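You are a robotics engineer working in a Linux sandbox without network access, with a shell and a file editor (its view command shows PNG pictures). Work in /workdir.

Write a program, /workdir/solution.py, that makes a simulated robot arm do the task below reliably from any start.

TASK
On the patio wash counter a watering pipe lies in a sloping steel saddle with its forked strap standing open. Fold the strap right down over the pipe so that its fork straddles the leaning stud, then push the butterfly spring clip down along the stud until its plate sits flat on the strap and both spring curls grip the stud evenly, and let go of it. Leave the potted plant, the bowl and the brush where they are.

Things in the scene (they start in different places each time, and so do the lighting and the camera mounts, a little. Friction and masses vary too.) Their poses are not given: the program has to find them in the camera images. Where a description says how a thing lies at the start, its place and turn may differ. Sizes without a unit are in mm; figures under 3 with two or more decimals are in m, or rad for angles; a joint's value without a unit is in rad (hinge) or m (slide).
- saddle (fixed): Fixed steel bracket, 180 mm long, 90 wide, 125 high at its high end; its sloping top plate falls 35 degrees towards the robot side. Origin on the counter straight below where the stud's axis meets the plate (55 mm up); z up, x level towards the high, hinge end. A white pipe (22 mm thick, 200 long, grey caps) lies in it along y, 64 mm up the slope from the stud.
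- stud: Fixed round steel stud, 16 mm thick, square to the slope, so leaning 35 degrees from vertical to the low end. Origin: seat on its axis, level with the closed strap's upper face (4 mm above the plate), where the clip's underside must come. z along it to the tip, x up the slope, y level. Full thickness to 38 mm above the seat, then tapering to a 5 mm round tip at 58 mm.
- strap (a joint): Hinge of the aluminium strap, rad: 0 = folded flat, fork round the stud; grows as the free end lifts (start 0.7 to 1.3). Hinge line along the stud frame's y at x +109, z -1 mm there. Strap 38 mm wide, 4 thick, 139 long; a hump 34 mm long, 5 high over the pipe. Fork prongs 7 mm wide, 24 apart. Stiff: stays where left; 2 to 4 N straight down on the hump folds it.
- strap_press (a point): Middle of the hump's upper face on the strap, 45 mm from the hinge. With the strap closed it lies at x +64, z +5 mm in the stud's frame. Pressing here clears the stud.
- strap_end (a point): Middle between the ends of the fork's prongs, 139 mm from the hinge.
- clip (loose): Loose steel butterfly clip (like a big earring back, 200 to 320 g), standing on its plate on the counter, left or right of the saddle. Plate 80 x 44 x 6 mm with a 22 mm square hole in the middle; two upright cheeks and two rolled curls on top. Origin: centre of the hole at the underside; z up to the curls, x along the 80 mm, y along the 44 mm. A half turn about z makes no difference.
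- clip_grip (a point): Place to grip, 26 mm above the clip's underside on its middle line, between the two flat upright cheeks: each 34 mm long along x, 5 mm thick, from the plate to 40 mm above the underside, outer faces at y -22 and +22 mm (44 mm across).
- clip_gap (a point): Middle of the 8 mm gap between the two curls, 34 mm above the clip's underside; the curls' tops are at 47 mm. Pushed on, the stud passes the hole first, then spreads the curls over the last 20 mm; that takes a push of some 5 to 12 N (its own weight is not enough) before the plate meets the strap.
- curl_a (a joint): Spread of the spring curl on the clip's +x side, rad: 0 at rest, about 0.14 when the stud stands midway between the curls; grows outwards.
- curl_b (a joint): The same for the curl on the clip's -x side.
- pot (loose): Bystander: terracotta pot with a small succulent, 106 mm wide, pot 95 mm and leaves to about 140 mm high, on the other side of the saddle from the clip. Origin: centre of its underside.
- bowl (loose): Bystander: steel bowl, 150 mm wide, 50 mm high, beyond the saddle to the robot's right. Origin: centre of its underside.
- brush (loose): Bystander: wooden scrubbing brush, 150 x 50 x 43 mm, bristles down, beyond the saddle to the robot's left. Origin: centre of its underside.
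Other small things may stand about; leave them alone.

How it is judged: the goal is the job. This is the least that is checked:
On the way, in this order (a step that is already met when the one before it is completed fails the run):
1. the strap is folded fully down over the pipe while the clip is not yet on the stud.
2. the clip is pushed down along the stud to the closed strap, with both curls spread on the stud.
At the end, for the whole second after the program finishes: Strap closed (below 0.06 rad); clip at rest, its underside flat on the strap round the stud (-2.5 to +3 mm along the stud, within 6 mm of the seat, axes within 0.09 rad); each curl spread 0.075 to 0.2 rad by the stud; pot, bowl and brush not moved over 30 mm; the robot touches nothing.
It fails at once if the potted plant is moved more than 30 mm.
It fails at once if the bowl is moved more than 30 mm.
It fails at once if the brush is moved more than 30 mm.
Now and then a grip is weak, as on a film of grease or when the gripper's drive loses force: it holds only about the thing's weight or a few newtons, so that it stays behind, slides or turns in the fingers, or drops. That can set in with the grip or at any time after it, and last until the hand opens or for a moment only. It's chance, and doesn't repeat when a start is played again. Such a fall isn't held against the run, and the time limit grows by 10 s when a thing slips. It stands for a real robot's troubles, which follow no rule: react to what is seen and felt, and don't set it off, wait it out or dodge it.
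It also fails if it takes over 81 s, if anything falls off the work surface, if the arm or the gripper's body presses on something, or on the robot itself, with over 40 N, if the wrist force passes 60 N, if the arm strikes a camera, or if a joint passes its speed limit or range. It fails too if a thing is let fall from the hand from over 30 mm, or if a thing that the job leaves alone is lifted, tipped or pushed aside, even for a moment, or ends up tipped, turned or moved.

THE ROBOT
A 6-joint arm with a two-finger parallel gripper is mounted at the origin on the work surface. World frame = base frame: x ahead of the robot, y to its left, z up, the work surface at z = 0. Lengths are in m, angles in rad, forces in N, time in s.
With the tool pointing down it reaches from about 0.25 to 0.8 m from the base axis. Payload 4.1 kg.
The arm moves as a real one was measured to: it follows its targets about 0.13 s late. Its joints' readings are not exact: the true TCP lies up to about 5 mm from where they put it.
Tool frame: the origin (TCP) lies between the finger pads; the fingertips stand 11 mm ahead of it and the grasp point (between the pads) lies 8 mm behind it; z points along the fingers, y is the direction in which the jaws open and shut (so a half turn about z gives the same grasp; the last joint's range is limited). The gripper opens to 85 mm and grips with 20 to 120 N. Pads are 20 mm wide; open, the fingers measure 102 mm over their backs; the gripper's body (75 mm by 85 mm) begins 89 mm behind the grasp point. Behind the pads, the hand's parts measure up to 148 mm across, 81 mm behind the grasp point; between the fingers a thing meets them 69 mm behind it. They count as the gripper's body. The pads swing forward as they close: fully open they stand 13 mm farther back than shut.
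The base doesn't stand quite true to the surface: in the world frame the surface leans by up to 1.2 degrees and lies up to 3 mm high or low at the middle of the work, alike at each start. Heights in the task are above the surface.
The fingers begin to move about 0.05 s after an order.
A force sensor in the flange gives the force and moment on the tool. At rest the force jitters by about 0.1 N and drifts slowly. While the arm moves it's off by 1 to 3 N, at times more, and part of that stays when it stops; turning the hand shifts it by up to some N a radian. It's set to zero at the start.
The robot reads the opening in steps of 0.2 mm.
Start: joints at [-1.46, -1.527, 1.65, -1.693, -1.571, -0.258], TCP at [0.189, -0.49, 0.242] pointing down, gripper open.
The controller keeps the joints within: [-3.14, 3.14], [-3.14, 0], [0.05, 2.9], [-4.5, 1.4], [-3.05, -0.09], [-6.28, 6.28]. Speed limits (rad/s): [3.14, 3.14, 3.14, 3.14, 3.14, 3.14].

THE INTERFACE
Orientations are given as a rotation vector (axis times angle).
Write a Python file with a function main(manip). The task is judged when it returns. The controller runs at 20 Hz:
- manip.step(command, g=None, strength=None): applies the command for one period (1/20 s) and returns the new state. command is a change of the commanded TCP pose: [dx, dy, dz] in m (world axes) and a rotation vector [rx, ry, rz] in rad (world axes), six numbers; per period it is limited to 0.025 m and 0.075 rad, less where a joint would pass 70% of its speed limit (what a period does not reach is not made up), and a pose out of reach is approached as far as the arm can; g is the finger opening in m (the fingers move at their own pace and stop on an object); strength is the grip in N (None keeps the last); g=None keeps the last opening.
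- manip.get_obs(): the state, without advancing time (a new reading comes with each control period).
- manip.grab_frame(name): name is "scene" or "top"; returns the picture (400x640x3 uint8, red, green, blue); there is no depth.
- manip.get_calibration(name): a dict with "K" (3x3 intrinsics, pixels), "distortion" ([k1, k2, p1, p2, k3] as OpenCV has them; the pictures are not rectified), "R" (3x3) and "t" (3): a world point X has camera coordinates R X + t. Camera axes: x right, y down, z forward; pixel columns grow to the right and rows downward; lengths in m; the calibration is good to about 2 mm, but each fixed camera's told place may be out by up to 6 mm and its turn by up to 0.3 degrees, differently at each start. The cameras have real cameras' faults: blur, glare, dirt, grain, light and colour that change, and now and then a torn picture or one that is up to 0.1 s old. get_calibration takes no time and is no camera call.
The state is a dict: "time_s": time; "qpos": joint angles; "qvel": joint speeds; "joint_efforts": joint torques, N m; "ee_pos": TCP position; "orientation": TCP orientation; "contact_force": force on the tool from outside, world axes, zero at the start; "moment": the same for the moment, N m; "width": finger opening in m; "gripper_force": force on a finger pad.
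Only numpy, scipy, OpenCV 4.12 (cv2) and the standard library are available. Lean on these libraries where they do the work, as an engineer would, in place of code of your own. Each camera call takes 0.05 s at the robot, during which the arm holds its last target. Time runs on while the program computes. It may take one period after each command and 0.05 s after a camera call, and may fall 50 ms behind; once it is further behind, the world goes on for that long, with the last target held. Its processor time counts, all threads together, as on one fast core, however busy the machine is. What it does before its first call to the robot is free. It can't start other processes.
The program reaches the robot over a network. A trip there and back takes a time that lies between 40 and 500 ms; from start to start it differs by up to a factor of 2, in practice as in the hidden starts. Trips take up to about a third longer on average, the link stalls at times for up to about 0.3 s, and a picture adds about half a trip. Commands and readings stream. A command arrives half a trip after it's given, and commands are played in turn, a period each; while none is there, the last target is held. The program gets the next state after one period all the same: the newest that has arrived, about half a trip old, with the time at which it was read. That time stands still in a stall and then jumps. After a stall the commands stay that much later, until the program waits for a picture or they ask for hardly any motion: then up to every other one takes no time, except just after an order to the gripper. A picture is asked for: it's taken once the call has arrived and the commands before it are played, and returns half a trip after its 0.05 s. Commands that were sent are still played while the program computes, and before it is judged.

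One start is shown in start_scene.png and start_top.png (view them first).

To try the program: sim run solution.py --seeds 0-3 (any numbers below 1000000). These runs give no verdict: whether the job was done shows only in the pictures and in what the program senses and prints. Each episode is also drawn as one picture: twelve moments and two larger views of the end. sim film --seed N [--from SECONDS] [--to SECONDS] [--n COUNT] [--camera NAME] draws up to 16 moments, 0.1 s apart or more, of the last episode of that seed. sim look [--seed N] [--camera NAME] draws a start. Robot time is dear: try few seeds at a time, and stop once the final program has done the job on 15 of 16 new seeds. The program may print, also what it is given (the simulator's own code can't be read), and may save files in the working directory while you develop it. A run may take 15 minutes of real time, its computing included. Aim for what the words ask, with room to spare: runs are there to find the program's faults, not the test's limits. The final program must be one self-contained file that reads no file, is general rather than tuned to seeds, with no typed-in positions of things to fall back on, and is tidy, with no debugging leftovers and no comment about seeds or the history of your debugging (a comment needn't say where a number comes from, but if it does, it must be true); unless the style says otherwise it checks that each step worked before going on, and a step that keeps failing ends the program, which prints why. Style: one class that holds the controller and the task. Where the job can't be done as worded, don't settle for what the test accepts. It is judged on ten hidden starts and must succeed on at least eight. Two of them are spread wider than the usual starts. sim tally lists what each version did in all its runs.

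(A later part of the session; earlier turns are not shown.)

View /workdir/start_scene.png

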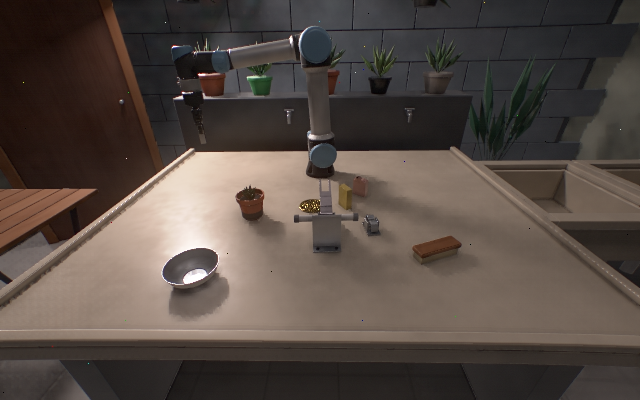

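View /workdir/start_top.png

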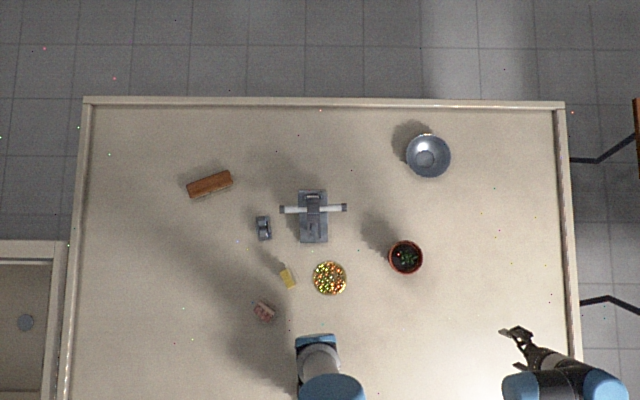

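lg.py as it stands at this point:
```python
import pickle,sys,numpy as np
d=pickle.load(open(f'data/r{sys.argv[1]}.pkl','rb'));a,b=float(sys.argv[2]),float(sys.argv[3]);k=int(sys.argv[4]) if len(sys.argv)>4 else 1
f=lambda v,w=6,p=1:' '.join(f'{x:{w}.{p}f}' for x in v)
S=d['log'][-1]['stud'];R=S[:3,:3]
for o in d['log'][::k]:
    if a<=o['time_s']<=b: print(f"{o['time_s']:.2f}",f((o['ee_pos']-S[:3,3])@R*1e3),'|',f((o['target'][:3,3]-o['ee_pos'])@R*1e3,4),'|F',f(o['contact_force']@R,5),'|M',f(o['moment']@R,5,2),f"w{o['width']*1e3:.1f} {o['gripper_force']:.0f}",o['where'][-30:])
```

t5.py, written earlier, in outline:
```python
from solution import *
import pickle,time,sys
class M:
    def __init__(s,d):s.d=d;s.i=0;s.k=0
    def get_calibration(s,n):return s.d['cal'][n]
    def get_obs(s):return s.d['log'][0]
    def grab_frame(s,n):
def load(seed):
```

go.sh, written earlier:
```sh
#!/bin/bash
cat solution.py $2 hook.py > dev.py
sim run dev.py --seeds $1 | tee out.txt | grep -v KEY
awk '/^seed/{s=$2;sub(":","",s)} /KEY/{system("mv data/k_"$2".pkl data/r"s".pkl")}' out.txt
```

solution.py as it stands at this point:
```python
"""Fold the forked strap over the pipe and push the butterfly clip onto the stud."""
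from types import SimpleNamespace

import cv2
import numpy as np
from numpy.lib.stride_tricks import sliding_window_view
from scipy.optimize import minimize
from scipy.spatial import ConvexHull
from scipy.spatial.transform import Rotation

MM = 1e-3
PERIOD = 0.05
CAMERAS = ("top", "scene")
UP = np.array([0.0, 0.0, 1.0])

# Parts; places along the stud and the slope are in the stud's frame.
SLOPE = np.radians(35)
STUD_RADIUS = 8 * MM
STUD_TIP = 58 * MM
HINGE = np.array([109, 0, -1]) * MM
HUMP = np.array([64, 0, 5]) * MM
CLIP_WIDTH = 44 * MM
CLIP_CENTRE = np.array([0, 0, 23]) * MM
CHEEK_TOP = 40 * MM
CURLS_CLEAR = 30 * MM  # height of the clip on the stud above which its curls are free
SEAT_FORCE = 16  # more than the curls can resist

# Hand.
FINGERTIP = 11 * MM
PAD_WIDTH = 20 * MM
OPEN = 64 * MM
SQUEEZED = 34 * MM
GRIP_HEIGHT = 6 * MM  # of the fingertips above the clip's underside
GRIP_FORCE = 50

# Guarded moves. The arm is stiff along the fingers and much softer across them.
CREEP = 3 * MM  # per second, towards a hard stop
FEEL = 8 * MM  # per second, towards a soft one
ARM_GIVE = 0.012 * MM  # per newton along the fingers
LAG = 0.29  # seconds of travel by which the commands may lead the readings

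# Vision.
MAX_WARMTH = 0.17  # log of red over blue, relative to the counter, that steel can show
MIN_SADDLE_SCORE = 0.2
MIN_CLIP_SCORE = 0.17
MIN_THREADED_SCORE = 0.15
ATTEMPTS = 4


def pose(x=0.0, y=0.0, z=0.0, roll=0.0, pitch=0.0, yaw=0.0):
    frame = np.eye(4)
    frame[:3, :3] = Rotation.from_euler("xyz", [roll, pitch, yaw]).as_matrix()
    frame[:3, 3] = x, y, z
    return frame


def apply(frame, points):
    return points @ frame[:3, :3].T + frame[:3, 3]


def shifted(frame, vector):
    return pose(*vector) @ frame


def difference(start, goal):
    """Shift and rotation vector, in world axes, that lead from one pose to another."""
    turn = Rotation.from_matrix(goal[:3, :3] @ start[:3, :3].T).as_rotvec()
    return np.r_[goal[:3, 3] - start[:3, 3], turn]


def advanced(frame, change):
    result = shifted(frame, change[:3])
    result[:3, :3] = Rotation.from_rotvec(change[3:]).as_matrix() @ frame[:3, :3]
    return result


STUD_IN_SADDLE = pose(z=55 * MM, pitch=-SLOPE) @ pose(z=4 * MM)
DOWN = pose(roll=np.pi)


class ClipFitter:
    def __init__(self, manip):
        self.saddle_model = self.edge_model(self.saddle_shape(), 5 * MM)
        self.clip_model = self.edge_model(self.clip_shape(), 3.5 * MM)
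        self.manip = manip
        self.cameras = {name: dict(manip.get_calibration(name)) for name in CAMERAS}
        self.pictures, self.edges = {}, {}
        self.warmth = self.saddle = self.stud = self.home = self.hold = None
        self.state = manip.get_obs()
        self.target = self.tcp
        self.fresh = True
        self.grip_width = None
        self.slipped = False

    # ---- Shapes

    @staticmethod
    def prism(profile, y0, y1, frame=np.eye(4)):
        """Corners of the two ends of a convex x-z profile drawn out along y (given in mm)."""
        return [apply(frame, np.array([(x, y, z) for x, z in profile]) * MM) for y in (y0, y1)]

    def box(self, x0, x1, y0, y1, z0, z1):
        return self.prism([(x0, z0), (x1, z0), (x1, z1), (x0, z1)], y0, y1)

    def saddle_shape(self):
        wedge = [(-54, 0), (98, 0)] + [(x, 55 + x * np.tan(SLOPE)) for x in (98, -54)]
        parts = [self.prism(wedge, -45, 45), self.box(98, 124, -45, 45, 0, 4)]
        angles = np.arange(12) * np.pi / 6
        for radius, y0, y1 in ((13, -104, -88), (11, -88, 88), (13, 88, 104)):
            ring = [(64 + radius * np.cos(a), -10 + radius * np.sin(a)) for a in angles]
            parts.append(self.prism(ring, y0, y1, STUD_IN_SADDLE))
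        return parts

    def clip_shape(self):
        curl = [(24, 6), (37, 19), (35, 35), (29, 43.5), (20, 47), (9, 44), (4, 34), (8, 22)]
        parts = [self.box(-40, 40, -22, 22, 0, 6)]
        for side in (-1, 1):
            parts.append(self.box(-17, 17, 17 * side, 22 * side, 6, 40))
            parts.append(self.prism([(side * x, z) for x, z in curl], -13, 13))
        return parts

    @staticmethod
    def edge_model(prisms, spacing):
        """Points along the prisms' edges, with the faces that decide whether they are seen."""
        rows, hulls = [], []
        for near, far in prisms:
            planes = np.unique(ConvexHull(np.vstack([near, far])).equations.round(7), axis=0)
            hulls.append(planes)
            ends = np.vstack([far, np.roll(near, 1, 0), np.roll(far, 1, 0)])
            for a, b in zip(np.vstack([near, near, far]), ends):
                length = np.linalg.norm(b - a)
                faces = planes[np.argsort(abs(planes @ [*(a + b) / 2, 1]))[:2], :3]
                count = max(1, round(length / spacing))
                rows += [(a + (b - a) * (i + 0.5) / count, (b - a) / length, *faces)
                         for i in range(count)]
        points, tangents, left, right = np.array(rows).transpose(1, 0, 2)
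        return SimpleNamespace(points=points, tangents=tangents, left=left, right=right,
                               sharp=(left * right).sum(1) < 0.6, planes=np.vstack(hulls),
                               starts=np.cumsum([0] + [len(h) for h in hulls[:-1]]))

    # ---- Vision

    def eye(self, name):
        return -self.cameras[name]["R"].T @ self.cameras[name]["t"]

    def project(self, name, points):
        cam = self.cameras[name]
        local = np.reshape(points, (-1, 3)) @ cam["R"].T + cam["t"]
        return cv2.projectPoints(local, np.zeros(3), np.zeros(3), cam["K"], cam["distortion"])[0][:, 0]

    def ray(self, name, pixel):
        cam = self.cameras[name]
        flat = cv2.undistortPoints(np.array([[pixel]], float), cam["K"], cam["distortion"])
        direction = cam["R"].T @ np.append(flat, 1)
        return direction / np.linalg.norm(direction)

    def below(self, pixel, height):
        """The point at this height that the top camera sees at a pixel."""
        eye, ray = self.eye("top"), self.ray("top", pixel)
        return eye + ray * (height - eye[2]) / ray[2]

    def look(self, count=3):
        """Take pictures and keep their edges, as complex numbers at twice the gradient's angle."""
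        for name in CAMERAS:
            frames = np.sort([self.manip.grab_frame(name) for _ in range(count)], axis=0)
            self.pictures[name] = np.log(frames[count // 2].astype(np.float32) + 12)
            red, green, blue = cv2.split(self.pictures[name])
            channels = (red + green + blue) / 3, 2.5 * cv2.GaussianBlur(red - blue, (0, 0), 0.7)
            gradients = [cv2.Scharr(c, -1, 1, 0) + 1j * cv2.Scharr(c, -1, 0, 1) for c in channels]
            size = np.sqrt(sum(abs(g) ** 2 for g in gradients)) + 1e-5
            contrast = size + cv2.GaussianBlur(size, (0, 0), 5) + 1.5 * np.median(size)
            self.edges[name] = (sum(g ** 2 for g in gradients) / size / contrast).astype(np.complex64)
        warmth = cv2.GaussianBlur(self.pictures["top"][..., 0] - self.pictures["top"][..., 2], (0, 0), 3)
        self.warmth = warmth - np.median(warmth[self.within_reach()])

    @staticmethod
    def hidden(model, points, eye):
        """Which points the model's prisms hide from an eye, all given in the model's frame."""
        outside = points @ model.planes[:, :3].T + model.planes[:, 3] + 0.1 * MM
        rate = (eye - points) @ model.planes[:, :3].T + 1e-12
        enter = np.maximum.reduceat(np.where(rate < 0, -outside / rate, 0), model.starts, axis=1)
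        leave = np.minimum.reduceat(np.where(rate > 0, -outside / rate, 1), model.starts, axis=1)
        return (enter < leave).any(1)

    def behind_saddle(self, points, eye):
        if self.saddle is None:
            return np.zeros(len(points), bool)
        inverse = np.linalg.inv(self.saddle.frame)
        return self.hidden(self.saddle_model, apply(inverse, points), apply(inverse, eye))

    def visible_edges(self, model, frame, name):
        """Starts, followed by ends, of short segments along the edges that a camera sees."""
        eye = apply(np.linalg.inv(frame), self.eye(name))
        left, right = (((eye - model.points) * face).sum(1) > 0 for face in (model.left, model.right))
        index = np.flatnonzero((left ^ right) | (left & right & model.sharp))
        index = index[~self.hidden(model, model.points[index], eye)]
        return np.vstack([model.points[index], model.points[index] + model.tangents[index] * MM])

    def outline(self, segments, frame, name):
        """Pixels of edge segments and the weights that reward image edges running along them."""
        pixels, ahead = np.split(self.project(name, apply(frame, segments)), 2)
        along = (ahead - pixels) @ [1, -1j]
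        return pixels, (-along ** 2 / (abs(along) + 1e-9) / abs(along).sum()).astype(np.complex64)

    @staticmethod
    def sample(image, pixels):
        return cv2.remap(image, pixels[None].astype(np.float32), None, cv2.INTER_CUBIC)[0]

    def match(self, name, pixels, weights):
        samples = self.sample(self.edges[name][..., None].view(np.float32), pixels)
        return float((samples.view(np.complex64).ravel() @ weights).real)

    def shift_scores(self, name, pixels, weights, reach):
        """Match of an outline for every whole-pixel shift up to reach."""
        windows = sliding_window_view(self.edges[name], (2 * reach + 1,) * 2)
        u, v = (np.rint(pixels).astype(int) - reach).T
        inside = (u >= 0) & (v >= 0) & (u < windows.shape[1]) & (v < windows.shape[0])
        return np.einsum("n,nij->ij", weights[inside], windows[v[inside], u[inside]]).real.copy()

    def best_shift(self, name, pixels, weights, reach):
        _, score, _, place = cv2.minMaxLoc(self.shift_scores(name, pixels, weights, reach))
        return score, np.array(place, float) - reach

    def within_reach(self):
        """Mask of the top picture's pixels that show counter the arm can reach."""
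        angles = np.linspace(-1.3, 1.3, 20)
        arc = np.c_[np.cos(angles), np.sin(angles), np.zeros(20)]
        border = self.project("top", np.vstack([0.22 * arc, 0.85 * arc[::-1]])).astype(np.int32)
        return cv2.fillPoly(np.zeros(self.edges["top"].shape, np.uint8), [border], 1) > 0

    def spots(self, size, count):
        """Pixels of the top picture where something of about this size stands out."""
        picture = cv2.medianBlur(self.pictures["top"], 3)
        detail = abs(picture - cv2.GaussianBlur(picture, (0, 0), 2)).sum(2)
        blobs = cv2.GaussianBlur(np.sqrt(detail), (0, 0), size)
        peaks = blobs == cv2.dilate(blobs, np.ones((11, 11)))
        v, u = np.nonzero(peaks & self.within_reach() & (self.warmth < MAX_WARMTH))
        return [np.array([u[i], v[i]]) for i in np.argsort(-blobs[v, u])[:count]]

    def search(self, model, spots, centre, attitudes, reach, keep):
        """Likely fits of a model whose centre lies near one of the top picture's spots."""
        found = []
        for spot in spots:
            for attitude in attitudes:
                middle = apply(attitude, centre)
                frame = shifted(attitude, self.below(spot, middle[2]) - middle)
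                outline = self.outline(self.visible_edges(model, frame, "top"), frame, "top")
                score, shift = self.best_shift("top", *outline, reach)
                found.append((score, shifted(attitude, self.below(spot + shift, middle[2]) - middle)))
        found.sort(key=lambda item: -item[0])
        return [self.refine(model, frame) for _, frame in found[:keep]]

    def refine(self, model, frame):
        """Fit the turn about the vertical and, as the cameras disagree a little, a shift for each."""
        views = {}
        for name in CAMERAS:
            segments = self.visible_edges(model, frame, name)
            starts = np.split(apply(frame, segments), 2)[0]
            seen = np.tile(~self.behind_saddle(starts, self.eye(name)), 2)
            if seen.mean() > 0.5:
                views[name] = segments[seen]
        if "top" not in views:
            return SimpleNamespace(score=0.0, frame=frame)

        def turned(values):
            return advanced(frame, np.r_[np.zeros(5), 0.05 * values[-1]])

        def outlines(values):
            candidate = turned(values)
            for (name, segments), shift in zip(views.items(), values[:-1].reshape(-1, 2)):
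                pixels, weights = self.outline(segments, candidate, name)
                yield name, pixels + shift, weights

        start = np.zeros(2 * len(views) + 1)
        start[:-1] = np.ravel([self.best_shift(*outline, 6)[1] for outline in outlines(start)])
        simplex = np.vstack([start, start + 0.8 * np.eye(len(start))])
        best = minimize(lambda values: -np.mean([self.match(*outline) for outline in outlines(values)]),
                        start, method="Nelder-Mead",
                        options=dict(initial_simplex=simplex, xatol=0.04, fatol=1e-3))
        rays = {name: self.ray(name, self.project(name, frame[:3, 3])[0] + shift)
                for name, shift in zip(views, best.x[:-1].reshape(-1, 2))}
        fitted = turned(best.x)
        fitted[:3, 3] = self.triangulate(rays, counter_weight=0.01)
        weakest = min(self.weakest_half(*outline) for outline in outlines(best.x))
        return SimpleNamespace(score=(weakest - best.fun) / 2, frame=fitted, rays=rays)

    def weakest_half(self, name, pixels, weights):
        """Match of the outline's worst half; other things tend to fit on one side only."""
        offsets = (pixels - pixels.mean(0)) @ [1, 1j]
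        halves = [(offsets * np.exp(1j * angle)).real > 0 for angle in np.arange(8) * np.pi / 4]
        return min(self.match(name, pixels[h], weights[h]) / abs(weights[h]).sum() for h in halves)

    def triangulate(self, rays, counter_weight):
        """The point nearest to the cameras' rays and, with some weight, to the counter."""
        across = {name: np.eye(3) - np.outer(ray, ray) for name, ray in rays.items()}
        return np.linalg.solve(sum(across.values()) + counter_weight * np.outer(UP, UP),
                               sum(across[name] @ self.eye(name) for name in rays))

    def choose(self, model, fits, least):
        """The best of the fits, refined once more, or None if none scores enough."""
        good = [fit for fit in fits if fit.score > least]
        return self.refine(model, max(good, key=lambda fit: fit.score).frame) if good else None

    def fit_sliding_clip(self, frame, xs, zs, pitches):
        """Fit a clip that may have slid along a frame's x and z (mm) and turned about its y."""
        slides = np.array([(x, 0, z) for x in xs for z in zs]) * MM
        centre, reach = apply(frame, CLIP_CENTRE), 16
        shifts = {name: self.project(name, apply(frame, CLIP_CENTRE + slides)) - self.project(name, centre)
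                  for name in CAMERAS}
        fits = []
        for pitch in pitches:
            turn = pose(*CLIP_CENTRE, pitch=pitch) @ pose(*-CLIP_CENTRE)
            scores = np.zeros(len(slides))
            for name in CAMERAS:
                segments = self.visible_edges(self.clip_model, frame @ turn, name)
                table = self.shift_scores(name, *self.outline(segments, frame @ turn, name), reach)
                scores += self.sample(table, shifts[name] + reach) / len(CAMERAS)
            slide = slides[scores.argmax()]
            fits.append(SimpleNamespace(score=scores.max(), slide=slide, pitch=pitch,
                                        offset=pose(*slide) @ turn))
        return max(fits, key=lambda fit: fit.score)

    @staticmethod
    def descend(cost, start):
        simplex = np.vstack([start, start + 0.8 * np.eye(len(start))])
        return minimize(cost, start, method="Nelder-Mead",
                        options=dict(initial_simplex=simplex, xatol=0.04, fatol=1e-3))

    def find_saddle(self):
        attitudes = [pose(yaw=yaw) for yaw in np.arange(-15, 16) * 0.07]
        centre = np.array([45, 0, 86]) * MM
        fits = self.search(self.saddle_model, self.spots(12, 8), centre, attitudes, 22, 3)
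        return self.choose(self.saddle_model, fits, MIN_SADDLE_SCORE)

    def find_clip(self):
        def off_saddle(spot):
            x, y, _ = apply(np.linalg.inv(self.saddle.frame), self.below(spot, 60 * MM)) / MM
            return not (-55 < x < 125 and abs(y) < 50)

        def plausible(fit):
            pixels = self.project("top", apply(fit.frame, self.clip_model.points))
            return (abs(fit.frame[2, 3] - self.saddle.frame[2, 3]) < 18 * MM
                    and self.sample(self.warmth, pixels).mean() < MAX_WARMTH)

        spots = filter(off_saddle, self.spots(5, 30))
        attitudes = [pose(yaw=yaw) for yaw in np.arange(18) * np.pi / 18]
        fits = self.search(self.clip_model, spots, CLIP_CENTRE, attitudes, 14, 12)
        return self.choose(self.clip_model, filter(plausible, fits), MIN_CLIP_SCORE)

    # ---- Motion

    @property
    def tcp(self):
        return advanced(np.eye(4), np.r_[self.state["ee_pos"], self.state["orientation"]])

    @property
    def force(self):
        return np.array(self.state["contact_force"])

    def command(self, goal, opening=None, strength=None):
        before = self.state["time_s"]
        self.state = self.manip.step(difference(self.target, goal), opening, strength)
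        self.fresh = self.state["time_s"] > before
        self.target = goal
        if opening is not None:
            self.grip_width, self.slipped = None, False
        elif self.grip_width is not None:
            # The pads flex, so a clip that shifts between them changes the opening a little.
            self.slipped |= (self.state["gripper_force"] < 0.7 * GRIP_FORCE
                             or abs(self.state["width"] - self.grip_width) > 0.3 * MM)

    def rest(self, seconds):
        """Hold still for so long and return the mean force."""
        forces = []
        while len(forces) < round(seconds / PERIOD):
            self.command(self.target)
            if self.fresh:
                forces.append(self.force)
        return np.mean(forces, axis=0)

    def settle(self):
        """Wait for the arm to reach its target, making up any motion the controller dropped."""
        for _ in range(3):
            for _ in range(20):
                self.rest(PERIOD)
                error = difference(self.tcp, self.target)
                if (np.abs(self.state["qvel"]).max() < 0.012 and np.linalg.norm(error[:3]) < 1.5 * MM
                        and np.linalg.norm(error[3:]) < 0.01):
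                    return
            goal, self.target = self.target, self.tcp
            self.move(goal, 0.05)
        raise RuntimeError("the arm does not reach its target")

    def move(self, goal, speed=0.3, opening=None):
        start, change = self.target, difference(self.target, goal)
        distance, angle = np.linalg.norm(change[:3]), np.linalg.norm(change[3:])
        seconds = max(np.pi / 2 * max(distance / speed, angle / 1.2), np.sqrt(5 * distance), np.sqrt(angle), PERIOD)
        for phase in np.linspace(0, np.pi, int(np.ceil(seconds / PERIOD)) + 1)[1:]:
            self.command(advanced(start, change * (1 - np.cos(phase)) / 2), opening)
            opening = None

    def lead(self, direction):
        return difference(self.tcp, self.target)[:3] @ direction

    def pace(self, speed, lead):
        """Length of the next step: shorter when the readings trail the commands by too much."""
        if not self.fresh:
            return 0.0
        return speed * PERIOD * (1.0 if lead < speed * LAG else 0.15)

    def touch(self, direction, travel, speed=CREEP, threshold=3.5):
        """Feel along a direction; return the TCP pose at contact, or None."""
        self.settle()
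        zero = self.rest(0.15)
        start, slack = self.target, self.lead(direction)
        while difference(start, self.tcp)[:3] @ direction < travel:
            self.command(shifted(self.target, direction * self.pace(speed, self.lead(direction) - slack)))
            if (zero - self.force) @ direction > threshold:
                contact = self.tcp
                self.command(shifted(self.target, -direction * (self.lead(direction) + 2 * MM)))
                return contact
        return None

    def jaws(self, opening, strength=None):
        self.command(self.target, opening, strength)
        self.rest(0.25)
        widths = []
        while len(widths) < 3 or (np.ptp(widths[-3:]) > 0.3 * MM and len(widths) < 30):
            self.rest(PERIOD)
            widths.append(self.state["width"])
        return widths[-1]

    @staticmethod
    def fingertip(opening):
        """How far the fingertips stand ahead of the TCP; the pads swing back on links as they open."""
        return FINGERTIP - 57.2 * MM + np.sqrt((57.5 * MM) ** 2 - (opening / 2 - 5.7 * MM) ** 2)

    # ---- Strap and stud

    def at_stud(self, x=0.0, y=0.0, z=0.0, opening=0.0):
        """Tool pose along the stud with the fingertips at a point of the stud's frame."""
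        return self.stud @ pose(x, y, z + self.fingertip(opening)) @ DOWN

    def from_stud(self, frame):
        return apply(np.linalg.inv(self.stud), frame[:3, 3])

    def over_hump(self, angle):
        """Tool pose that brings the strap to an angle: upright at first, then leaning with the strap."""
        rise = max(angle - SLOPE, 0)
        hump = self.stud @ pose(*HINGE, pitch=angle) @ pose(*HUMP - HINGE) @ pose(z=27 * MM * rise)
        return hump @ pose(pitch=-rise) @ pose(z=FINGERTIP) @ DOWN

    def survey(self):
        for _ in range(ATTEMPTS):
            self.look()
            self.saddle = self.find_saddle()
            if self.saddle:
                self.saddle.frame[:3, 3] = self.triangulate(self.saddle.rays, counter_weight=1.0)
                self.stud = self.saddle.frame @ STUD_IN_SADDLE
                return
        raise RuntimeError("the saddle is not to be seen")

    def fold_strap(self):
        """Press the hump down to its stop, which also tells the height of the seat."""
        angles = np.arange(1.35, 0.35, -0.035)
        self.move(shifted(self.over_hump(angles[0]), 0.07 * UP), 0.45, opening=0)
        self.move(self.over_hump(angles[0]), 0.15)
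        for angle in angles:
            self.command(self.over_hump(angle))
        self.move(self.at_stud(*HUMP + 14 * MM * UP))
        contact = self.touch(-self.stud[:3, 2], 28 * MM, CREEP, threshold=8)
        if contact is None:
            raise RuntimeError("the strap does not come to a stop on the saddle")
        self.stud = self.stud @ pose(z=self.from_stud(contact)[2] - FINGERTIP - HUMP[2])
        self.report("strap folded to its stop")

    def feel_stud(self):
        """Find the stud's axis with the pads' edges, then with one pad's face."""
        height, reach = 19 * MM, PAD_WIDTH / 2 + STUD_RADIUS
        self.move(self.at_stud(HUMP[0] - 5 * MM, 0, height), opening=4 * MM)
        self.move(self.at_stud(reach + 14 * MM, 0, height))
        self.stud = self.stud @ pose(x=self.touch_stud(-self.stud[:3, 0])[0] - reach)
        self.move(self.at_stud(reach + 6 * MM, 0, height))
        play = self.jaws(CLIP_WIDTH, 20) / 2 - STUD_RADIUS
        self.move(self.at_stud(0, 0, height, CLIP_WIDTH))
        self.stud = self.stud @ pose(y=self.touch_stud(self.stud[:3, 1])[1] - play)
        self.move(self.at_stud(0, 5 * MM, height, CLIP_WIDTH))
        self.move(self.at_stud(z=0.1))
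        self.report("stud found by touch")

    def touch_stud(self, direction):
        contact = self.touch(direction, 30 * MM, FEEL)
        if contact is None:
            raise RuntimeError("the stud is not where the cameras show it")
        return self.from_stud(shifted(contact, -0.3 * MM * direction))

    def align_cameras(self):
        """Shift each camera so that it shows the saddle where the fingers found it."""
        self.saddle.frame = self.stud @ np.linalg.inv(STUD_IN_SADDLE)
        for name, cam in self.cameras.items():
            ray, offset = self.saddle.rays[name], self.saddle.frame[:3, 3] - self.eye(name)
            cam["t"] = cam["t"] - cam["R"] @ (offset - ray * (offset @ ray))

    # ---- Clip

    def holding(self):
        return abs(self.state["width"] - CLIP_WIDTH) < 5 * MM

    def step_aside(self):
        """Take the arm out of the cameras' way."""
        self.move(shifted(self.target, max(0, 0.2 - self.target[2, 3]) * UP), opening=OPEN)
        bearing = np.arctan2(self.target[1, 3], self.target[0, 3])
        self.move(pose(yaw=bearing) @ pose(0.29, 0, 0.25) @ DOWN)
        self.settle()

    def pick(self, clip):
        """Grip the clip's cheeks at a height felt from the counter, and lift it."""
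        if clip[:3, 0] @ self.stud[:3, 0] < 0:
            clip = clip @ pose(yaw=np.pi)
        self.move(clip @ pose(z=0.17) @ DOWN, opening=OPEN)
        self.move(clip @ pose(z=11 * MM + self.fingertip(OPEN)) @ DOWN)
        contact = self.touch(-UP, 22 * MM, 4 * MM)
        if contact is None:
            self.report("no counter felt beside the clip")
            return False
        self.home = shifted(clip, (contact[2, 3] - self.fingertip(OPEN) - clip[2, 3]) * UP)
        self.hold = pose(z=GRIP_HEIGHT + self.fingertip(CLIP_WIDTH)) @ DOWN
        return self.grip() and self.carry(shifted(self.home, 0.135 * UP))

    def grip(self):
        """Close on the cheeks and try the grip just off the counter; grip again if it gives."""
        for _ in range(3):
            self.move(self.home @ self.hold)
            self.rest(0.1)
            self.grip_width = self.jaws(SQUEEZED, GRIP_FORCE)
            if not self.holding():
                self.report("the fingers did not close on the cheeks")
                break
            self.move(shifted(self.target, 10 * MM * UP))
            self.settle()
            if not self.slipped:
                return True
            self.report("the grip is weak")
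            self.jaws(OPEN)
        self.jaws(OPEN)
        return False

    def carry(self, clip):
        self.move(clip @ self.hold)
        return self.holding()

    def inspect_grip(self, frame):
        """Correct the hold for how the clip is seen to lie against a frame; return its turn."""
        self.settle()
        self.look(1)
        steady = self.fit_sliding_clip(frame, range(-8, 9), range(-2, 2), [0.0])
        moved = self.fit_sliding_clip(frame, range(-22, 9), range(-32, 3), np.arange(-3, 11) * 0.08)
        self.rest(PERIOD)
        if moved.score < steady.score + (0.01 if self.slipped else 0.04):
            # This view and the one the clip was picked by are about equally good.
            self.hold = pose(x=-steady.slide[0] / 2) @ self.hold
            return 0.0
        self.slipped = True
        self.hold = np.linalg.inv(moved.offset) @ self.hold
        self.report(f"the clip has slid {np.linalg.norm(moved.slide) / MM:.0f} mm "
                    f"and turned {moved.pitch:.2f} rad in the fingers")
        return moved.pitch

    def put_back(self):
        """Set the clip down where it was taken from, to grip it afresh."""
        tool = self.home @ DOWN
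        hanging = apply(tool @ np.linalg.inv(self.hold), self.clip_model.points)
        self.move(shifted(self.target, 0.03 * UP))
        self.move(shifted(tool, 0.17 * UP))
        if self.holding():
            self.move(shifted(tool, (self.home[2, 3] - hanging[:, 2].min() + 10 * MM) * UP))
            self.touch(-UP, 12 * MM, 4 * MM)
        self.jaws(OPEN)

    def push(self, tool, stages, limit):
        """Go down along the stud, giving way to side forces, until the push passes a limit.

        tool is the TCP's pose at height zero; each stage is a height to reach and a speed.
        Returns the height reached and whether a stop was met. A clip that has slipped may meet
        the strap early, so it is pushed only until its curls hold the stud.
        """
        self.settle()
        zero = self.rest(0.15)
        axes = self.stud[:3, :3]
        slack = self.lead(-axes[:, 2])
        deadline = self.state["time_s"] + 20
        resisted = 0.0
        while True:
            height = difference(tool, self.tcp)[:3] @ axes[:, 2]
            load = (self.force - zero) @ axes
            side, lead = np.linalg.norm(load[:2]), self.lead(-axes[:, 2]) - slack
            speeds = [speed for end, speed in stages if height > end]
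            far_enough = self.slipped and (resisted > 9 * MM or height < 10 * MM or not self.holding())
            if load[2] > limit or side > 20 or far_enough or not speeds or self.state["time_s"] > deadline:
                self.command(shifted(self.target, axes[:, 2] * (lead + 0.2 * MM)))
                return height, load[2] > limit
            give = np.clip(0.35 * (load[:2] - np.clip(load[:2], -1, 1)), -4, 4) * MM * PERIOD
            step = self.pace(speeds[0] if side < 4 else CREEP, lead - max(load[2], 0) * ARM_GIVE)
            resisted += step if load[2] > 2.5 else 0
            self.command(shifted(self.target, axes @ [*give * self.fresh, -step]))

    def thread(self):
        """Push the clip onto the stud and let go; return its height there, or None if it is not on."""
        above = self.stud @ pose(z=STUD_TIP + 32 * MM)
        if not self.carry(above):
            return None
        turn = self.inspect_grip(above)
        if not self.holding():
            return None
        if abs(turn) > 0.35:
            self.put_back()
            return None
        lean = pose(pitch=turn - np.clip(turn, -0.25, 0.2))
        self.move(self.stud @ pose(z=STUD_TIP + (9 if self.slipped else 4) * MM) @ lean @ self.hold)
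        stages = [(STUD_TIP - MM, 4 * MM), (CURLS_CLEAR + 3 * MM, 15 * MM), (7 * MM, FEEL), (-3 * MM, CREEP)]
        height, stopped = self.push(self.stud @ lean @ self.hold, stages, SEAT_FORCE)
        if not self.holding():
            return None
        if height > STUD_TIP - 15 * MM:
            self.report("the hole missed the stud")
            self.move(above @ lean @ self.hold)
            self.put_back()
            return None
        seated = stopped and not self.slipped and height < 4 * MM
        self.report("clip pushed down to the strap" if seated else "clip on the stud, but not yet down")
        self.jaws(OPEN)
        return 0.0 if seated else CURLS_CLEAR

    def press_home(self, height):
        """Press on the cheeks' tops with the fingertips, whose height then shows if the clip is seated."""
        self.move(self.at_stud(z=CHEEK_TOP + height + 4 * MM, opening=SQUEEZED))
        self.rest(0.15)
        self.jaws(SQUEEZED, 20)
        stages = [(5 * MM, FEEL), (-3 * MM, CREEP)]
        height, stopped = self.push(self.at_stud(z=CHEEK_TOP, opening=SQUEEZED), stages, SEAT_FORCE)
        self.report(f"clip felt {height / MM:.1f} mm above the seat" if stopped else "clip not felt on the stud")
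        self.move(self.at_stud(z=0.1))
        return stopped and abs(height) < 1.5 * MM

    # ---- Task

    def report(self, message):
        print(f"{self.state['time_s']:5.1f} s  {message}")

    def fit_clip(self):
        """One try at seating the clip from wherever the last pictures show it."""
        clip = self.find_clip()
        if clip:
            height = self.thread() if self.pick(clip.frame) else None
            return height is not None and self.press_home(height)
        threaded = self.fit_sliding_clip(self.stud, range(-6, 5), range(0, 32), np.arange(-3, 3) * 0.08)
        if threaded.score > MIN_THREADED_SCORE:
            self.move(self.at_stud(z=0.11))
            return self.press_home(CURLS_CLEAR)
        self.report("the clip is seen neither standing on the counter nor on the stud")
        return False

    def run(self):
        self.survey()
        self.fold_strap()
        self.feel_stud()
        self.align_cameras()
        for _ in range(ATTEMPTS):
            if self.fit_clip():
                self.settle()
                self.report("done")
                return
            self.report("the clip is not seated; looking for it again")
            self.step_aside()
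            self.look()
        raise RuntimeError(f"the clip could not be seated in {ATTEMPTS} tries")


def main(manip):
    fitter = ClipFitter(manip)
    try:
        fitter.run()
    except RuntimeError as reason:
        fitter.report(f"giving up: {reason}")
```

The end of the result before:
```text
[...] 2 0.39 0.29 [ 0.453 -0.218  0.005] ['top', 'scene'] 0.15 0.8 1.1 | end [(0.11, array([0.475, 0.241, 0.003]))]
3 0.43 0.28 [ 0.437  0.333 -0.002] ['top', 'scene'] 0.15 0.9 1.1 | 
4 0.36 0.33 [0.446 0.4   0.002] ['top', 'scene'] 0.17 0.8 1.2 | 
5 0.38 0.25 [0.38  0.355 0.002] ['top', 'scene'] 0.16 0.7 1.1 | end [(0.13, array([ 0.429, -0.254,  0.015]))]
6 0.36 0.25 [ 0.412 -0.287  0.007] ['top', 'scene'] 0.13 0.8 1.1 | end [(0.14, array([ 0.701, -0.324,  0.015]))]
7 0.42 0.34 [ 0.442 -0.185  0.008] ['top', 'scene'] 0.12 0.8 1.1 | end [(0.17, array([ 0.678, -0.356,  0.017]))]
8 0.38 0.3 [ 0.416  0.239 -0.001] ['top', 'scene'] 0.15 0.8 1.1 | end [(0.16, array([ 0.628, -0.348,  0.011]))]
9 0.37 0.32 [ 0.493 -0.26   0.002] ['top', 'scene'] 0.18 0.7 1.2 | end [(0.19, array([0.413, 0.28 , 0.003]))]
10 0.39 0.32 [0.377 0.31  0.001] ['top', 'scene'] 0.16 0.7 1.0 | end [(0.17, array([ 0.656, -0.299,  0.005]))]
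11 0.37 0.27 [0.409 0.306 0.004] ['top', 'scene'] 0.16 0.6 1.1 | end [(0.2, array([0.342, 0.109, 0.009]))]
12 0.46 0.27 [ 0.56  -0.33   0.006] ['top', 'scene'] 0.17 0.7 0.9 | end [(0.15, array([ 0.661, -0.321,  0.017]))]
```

```bash
cd /workdir; sed -i 's/MIN_CLIP_SCORE = 0.17/MIN_CLIP_SCORE = 0.21/' solution.py
mk(){ cat > inj.py <<E
import sys as _sy
_cm=ClipFitter.command; _n=[0]
def _c(s,goal,opening=None,strength=None):
    f=_sy._getframe();names=[]
    while f: names.append(f.f_code.co_name);f=f.f_back
    if 'thread' in names:
        _n[0]+=1
        for at,g,st in $1:
            if _n[0]==at:
                w,sl=s.grip_width,s.slipped;_cm(s,goal,g,st);s.grip_width,s.slipped=w,sl;return
    _cm(s,goal,opening,strength)
ClipFitter.command=_c
E
}
declare -f mk > mk.sh
mk "[(24,.0442,20),(34,.034,50)]"; ./go.sh 13 inj.py
mk "[(46,.0438,20),(49,.034,50)]"; ./go.sh 14 inj.py
```

```text
seed 13: ran (69.44 s, 2.58 s of it while the program computed)
  peaks (forces smoothed over 0.04 s; joint_speed as a share of its limit): {'wrist_N': 27.76, 'joint_speed': 0.59}
  printed:
     12.4 s  strap folded to its stop
     21.2 s  stud found by touch
      #saddle 0.39 [0.5134 0.0619 0.0031] err [-2.4 -3.8  3.4]
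      #clip (0.27, array([ 0.4989,  0.39  , -0.003 ]), ['top', 'scene'])
     29.8 s  the grip is weak
      #counter err 3.4
     34.5 s  the clip is not seated; looking for it again
      #clip (0.2, array([ 0.4888,  0.1564, -0.0002]), ['top', 'scene'])
      #counter err 2.7
      #push xy [-1.1  0.1] 1.0 True False
     59.4 s  clip pushed down to the strap
      #push xy [0.4 0. ] -0.0 True False
     63.2 s  clip felt -0.0 mm above the seat
     64.3 s  done
seed 13 drawn, picture: /workdir/pics/film_23_13.png
1 run
seed 14: ran (52.72 s, 1.51 s of it while the program computed)
  peaks (forces smoothed over 0.04 s; joint_speed as a share of its limit): {'wrist_N': 32.86, 'joint_speed': 0.43}
  printed:
     12.5 s  strap folded to its stop
     20.2 s  stud found by touch
      #saddle 0.33 [0.5397 0.0417 0.003 ] err [ 2.1 -4.8  3. ]
      #clip (0.28, array([ 0.5693, -0.1876,  0.0036]), ['top', 'scene'])
      #counter err 2.5
      #push xy [-0.1 -0. ] 16.5 False True
     38.7 s  clip on the stud, but not yet down
      #push xy [ 0.2 -0.2] 0.3 True False
     46.6 s  clip felt 0.3 mm above the seat
     47.6 s  done
seed 14 drawn, picture: /workdir/pics/film_24_14.png
1 run
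```

```bash
cd /workdir; python3 lg.py 13 28.3 32 3; python3 lg.py 14 30.5 33 2; . mk.sh; mk "[(56,.0445,20),(66,.034,50)]"; ./go.sh 15 inj.py;  mk "[(36,.0445,20),(46,.034,50)]"; ./go.sh 16 inj.py
cat > t9.py <<'E'
from t5 import *
rows=[]
for s in sys.argv[1:]:
    d,m,r=load(s);T=[]
    m.k=[k for k in sorted({f[0] for f in d['frames']})[1:] if d['log'][k-1]['width']>.05][0]
    for n in CAMERAS:
        u,v=r.project(n,r.stud[:3,3]-[.04,0,.02])[0].astype(int)
        T.append(cv2.resize(m.grab_frame(n)[v-45:v+45,u-75:u+75,::-1],None,fx=4,fy=4,interpolation=cv2.INTER_CUBIC))
    rows.append(np.hstack(T))
cv2.imwrite('pics/a.jpg',np.vstack(rows))
E
python3 t9.py 13 15 16
```

View /workdir/pics/a.jpg

```text
28.35  -95.1  318.8   -2.0 |  1.6 -0.0  2.4 |F   4.0  -2.2  10.0 |M -0.78  1.15  0.63 w64.0 5 fit_clip/w/pick/grip/move/_c
28.50  -95.0  318.8   -1.8 |  5.2 -0.0  7.4 |F   0.2   1.3  -0.2 |M  0.04 -0.01 -0.04 w64.0 0 fit_clip/w/pick/grip/move/_c
28.65  -92.9  318.8    1.3 |  3.6  0.0  5.1 |F   0.7   0.8  -0.6 |M  0.01  0.01 -0.03 w64.0 0 fit_clip/w/pick/grip/rest/_c
28.80  -89.9  318.9    5.3 |  0.6 -0.1  1.0 |F   0.5   0.8  -0.3 |M  0.01  0.01 -0.03 w64.0 0 _clip/w/pick/grip/jaws/rest/_c
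28.95  -89.4  318.8    6.2 |  0.0 -0.0  0.1 |F   0.3   0.8   0.1 |M  0.06 -0.20 -0.09 w51.9 1 _clip/w/pick/grip/jaws/rest/_c
29.10  -88.7  319.1    6.6 | -0.6 -0.3 -0.3 |F   3.7   1.1   3.2 |M  0.03  0.00 -0.06 w41.9 56 _clip/w/pick/grip/jaws/rest/_c
29.24  -88.8  319.1    6.6 |  1.4 -0.2  2.6 |F   2.5   1.3   2.0 |M  0.10 -0.06 -0.13 w41.9 54 fit_clip/w/pick/grip/move/_c
29.40  -89.2  318.8    6.5 |  5.6  0.0  8.0 |F  -0.2   0.9  -1.7 |M  0.02 -0.07 -0.05 w43.7 7 fit_clip/w/pick/grip/move/_c
29.54  -86.9  318.7   10.0 |  3.3  0.1  4.5 |F  -0.1   0.6  -1.3 |M  0.01  0.02 -0.03 w43.7 7 lip/w/pick/grip/settle/rest/_c
29.69  -84.1  318.8   13.8 |  0.5 -0.0  0.6 |F  -0.2   0.7  -0.5 |M -0.02  0.14 -0.02 w43.7 6 lip/w/pick/grip/settle/rest/_c
29.84  -83.7  318.8   14.4 |  0.1 -0.0  0.1 |F  -0.2   1.0  -1.1 |M  0.02  0.02 -0.05 w43.7 7 _clip/w/pick/grip/jaws/rest/_c
30.00  -83.6  318.8   14.5 |  0.0  0.0  0.0 |F   0.2   0.8  -0.4 |M -0.01 -0.00 -0.02 w48.4 0 _clip/w/pick/grip/jaws/rest/_c
30.14  -83.6  318.8   14.5 |  0.0 -0.0 -0.0 |F   0.2   1.0  -0.6 |M  0.00 -0.01 -0.03 w64.0 0 _clip/w/pick/grip/jaws/rest/_c
30.30  -83.6  318.8   14.5 | -0.5  0.0 -0.8 |F   0.2   0.8  -0.6 |M  0.00  0.00 -0.02 w64.0 0 fit_clip/w/pick/grip/move/_c
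30.45  -83.6  318.8   14.5 | -5.2  0.0 -7.4 |F   0.3   0.8  -0.6 |M  0.00  0.01 -0.03 w64.0 0 fit_clip/w/pick/grip/move/_c
30.60  -85.0  318.9   12.3 | -4.3 -0.1 -6.0 |F   0.9   1.0   0.1 |M  0.00  0.01 -0.04 w64.0 0 fit_clip/w/pick/grip/rest/_c
30.74  -88.5  318.8    7.7 | -0.9  0.1 -1.4 |F   0.3   0.7  -0.6 |M  0.02  0.01 -0.02 w64.0 0 _clip/w/pick/grip/jaws/rest/_c
30.89  -89.3  318.8    6.4 | -0.0  0.0 -0.1 |F   0.3   0.9  -0.3 |M  0.01  0.01 -0.03 w53.0 0 _clip/w/pick/grip/jaws/rest/_c
31.04  -88.8  319.0    6.5 | -0.5 -0.2 -0.2 |F   3.3   0.8   3.8 |M -0.05  0.07  0.01 w41.9 55 _clip/w/pick/grip/jaws/rest/_c
31.20  -88.8  319.0    6.5 |  1.5 -0.2  2.6 |F   3.4   0.9   3.8 |M -0.04  0.10  0.01 w41.9 55 fit_clip/w/pick/grip/move/_c
31.34  -88.9  319.0    6.6 |  5.2 -0.2  7.9 |F   1.4   1.4   0.1 |M  0.12 -0.16 -0.10 w41.9 55 fit_clip/w/pick/grip/move/_c
31.50  -86.9  318.6   10.2 |  3.3  0.2  4.3 |F  -1.7   1.0  -2.7 |M -0.01  0.01 -0.02 w41.9 54 lip/w/pick/grip/settle/rest/_c
31.62  -84.4  318.7   13.5 |  0.8  0.1  1.0 |F  -1.1   0.7  -2.5 |M -0.00 -0.00 -0.02 w41.9 54 lip/w/pick/grip/settle/rest/_c
31.80  -83.9  318.7   14.3 |  1.0  0.1  1.2 |F  -1.2   1.0  -3.1 |M -0.01 -0.01 -0.02 w41.9 54 fit_clip/w/pick/carry/move/_c
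31.94  -83.9  318.7   14.4 | 10.8  0.1 15.1 |F  -1.1   0.8  -2.8 |M -0.00 -0.01 -0.03 w41.9 54 fit_clip/w/pick/carry/move/_c
30.58   -0.3   -0.2  104.8 |  0.3  0.2  0.1 |F  -0.5  -0.4  -2.4 |M -0.00  1.40 -0.02 w41.9 53 ad/inspect_grip/settle/rest/_c
31.25   -0.3    0.1  104.8 |  0.3 -0.1  0.2 |F  -0.4  -0.3  -2.5 |M -0.01  1.39 -0.02 w41.9 53 ip/thread/inspect_grip/rest/_c
31.34   -0.3    0.1  104.8 |  0.1 -0.1 -3.9 |F  -0.3  -0.3  -2.4 |M -0.01  1.41 -0.02 w41.9 53 fit_clip/thread/move/_c
31.45   -0.3    0.1  104.8 | -0.4 -0.1 -13.8 |F  -0.4  -0.4  -2.1 |M -0.00  1.39 -0.03 w41.9 53 fit_clip/thread/move/_c
31.54   -0.3    0.0  103.6 | -1.0 -0.0 -22.6 |F  -0.4  -0.2  -1.2 |M -0.01  1.40 -0.02 w41.9 53 fit_clip/thread/move/_c
31.64   -0.4   -0.0   98.3 | -1.1  0.0 -21.4 |F  -1.0   0.2  -1.3 |M -0.00  1.39 -0.01 w41.9 53 fit_clip/thread/move/_c
31.74   -1.0   -0.1   89.6 | -0.5  0.1 -12.7 |F  -0.5   0.5  -2.0 |M -0.03  1.39 -0.02 w41.9 53 p/thread/w/push/settle/rest/_c
31.84   -1.6    0.1   81.5 |  0.1 -0.1 -4.6 |F  -0.7   0.5  -3.2 |M  0.00  1.40 -0.01 w41.9 53 p/thread/w/push/settle/rest/_c
31.95   -1.9    0.1   77.7 |  0.4 -0.1 -0.8 |F  -0.7   0.1  -2.6 |M -0.02  1.40 -0.02 w43.7 15 p/thread/w/push/settle/rest/_c
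32.05   -1.9    0.1   77.0 |  0.4 -0.1 -0.1 |F  -0.6   0.2  -2.4 |M -0.01  1.40 -0.03 w43.9 13 p/thread/w/push/settle/rest/_c
32.15   -1.8    0.1   76.8 |  0.3 -0.1  0.1 |F  -0.7   0.1  -2.1 |M -0.00  1.40 -0.03 w41.9 53 fit_clip/thread/w/push/rest/_c
32.23   -1.8    0.1   76.8 |  0.3 -0.1  0.1 |F  -0.8   0.1  -2.1 |M -0.02  1.38 -0.02 w41.9 53 fit_clip/thread/w/push/rest/_c
32.35   -1.8    0.1   76.8 |  0.3 -0.1 -0.3 |F  -0.7   0.2  -2.1 |M -0.00  1.39 -0.03 w41.9 53 fit_clip/thread/w/push/_c
32.45   -1.8    0.1   76.8 |  0.3 -0.1 -0.7 |F  -0.7   0.3  -2.1 |M -0.01  1.40 -0.02 w41.9 53 fit_clip/thread/w/push/_c
32.54   -1.8    0.1   76.7 |  0.3 -0.1 -0.9 |F  -0.9   0.1  -2.1 |M -0.01  1.39 -0.04 w41.9 53 fit_clip/thread/w/push/_c
32.64   -1.8    0.1   76.3 |  0.3 -0.1 -1.0 |F  -0.8   0.3  -2.1 |M -0.02  1.39 -0.03 w41.9 53 fit_clip/thread/w/push/_c
32.75   -1.8    0.1   75.9 |  0.3 -0.1 -1.0 |F  -0.9   0.2  -2.2 |M -0.01  1.40 -0.02 w41.9 53 fit_clip/thread/w/push/_c
32.85   -1.8    0.1   75.5 |  0.3 -0.1 -0.8 |F  -1.0   0.1  -2.2 |M -0.00  1.40 -0.02 w41.9 53 fit_clip/thread/w/push/_c
32.94   -1.8    0.1   75.2 |  0.3 -0.1 -0.9 |F  -0.7  -0.0  -2.5 |M -0.01  1.39 -0.02 w41.9 53 fit_clip/thread/w/push/_c
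seed 15: ran (50.44 s, 2.42 s of it while the program computed)
  peaks (forces smoothed over 0.04 s; joint_speed as a share of its limit): {'wrist_N': 28.2, 'joint_speed': 0.54}
  printed:
     12.1 s  strap folded to its stop
     19.4 s  stud found by touch
      #saddle 0.4 [0.5064 0.0856 0.0029] err [ 2.5 -2.9  2.5]
      #clip (0.27, array([0.4491, 0.2265, 0.0003]), ['top', 'scene'])
      #counter err 1.7
      #push xy [0.5 0. ] 61.6 False True
     32.4 s  the clip is not seated; looking for it again
      #clip None
      #push xy [-0.3  0.1] -0.1 True False
     44.8 s  clip felt -0.1 mm above the seat
     45.8 s  done
seed 15 drawn, picture: /workdir/pics/film_25_15.png
1 run
seed 16: ran (61.21 s, 2.35 s of it while the program computed)
  peaks (forces smoothed over 0.04 s; joint_speed as a share of its limit): {'wrist_N': 24.23, 'joint_speed': 0.45}
  printed:
     10.4 s  strap folded to its stop
     17.8 s  stud found by touch
      #saddle 0.4 [ 0.5723 -0.1117  0.0048] err [ 4.2 -1.   5.7]
      #clip (0.33, array([ 0.5313, -0.3162,  0.0048]), ['top', 'scene'])
      #counter err 3.4
      #push xy [-2.  0.] 62.0 False True
     28.7 s  the clip is not seated; looking for it again
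      #clip (0.25, array([ 0.2957, -0.1269,  0.0051]), ['top', 'scene'])
      #counter err 1.8
      #push xy [-2.2 -0. ] 1.0 True False
     52.1 s  clip pushed down to the strap
      #push xy [ 0.4 -0.2] -0.1 True False
     55.7 s  clip felt -0.1 mm above the seat
     56.6 s  done
seed 16 drawn, picture: /workdir/pics/film_26_16.png
1 run
```

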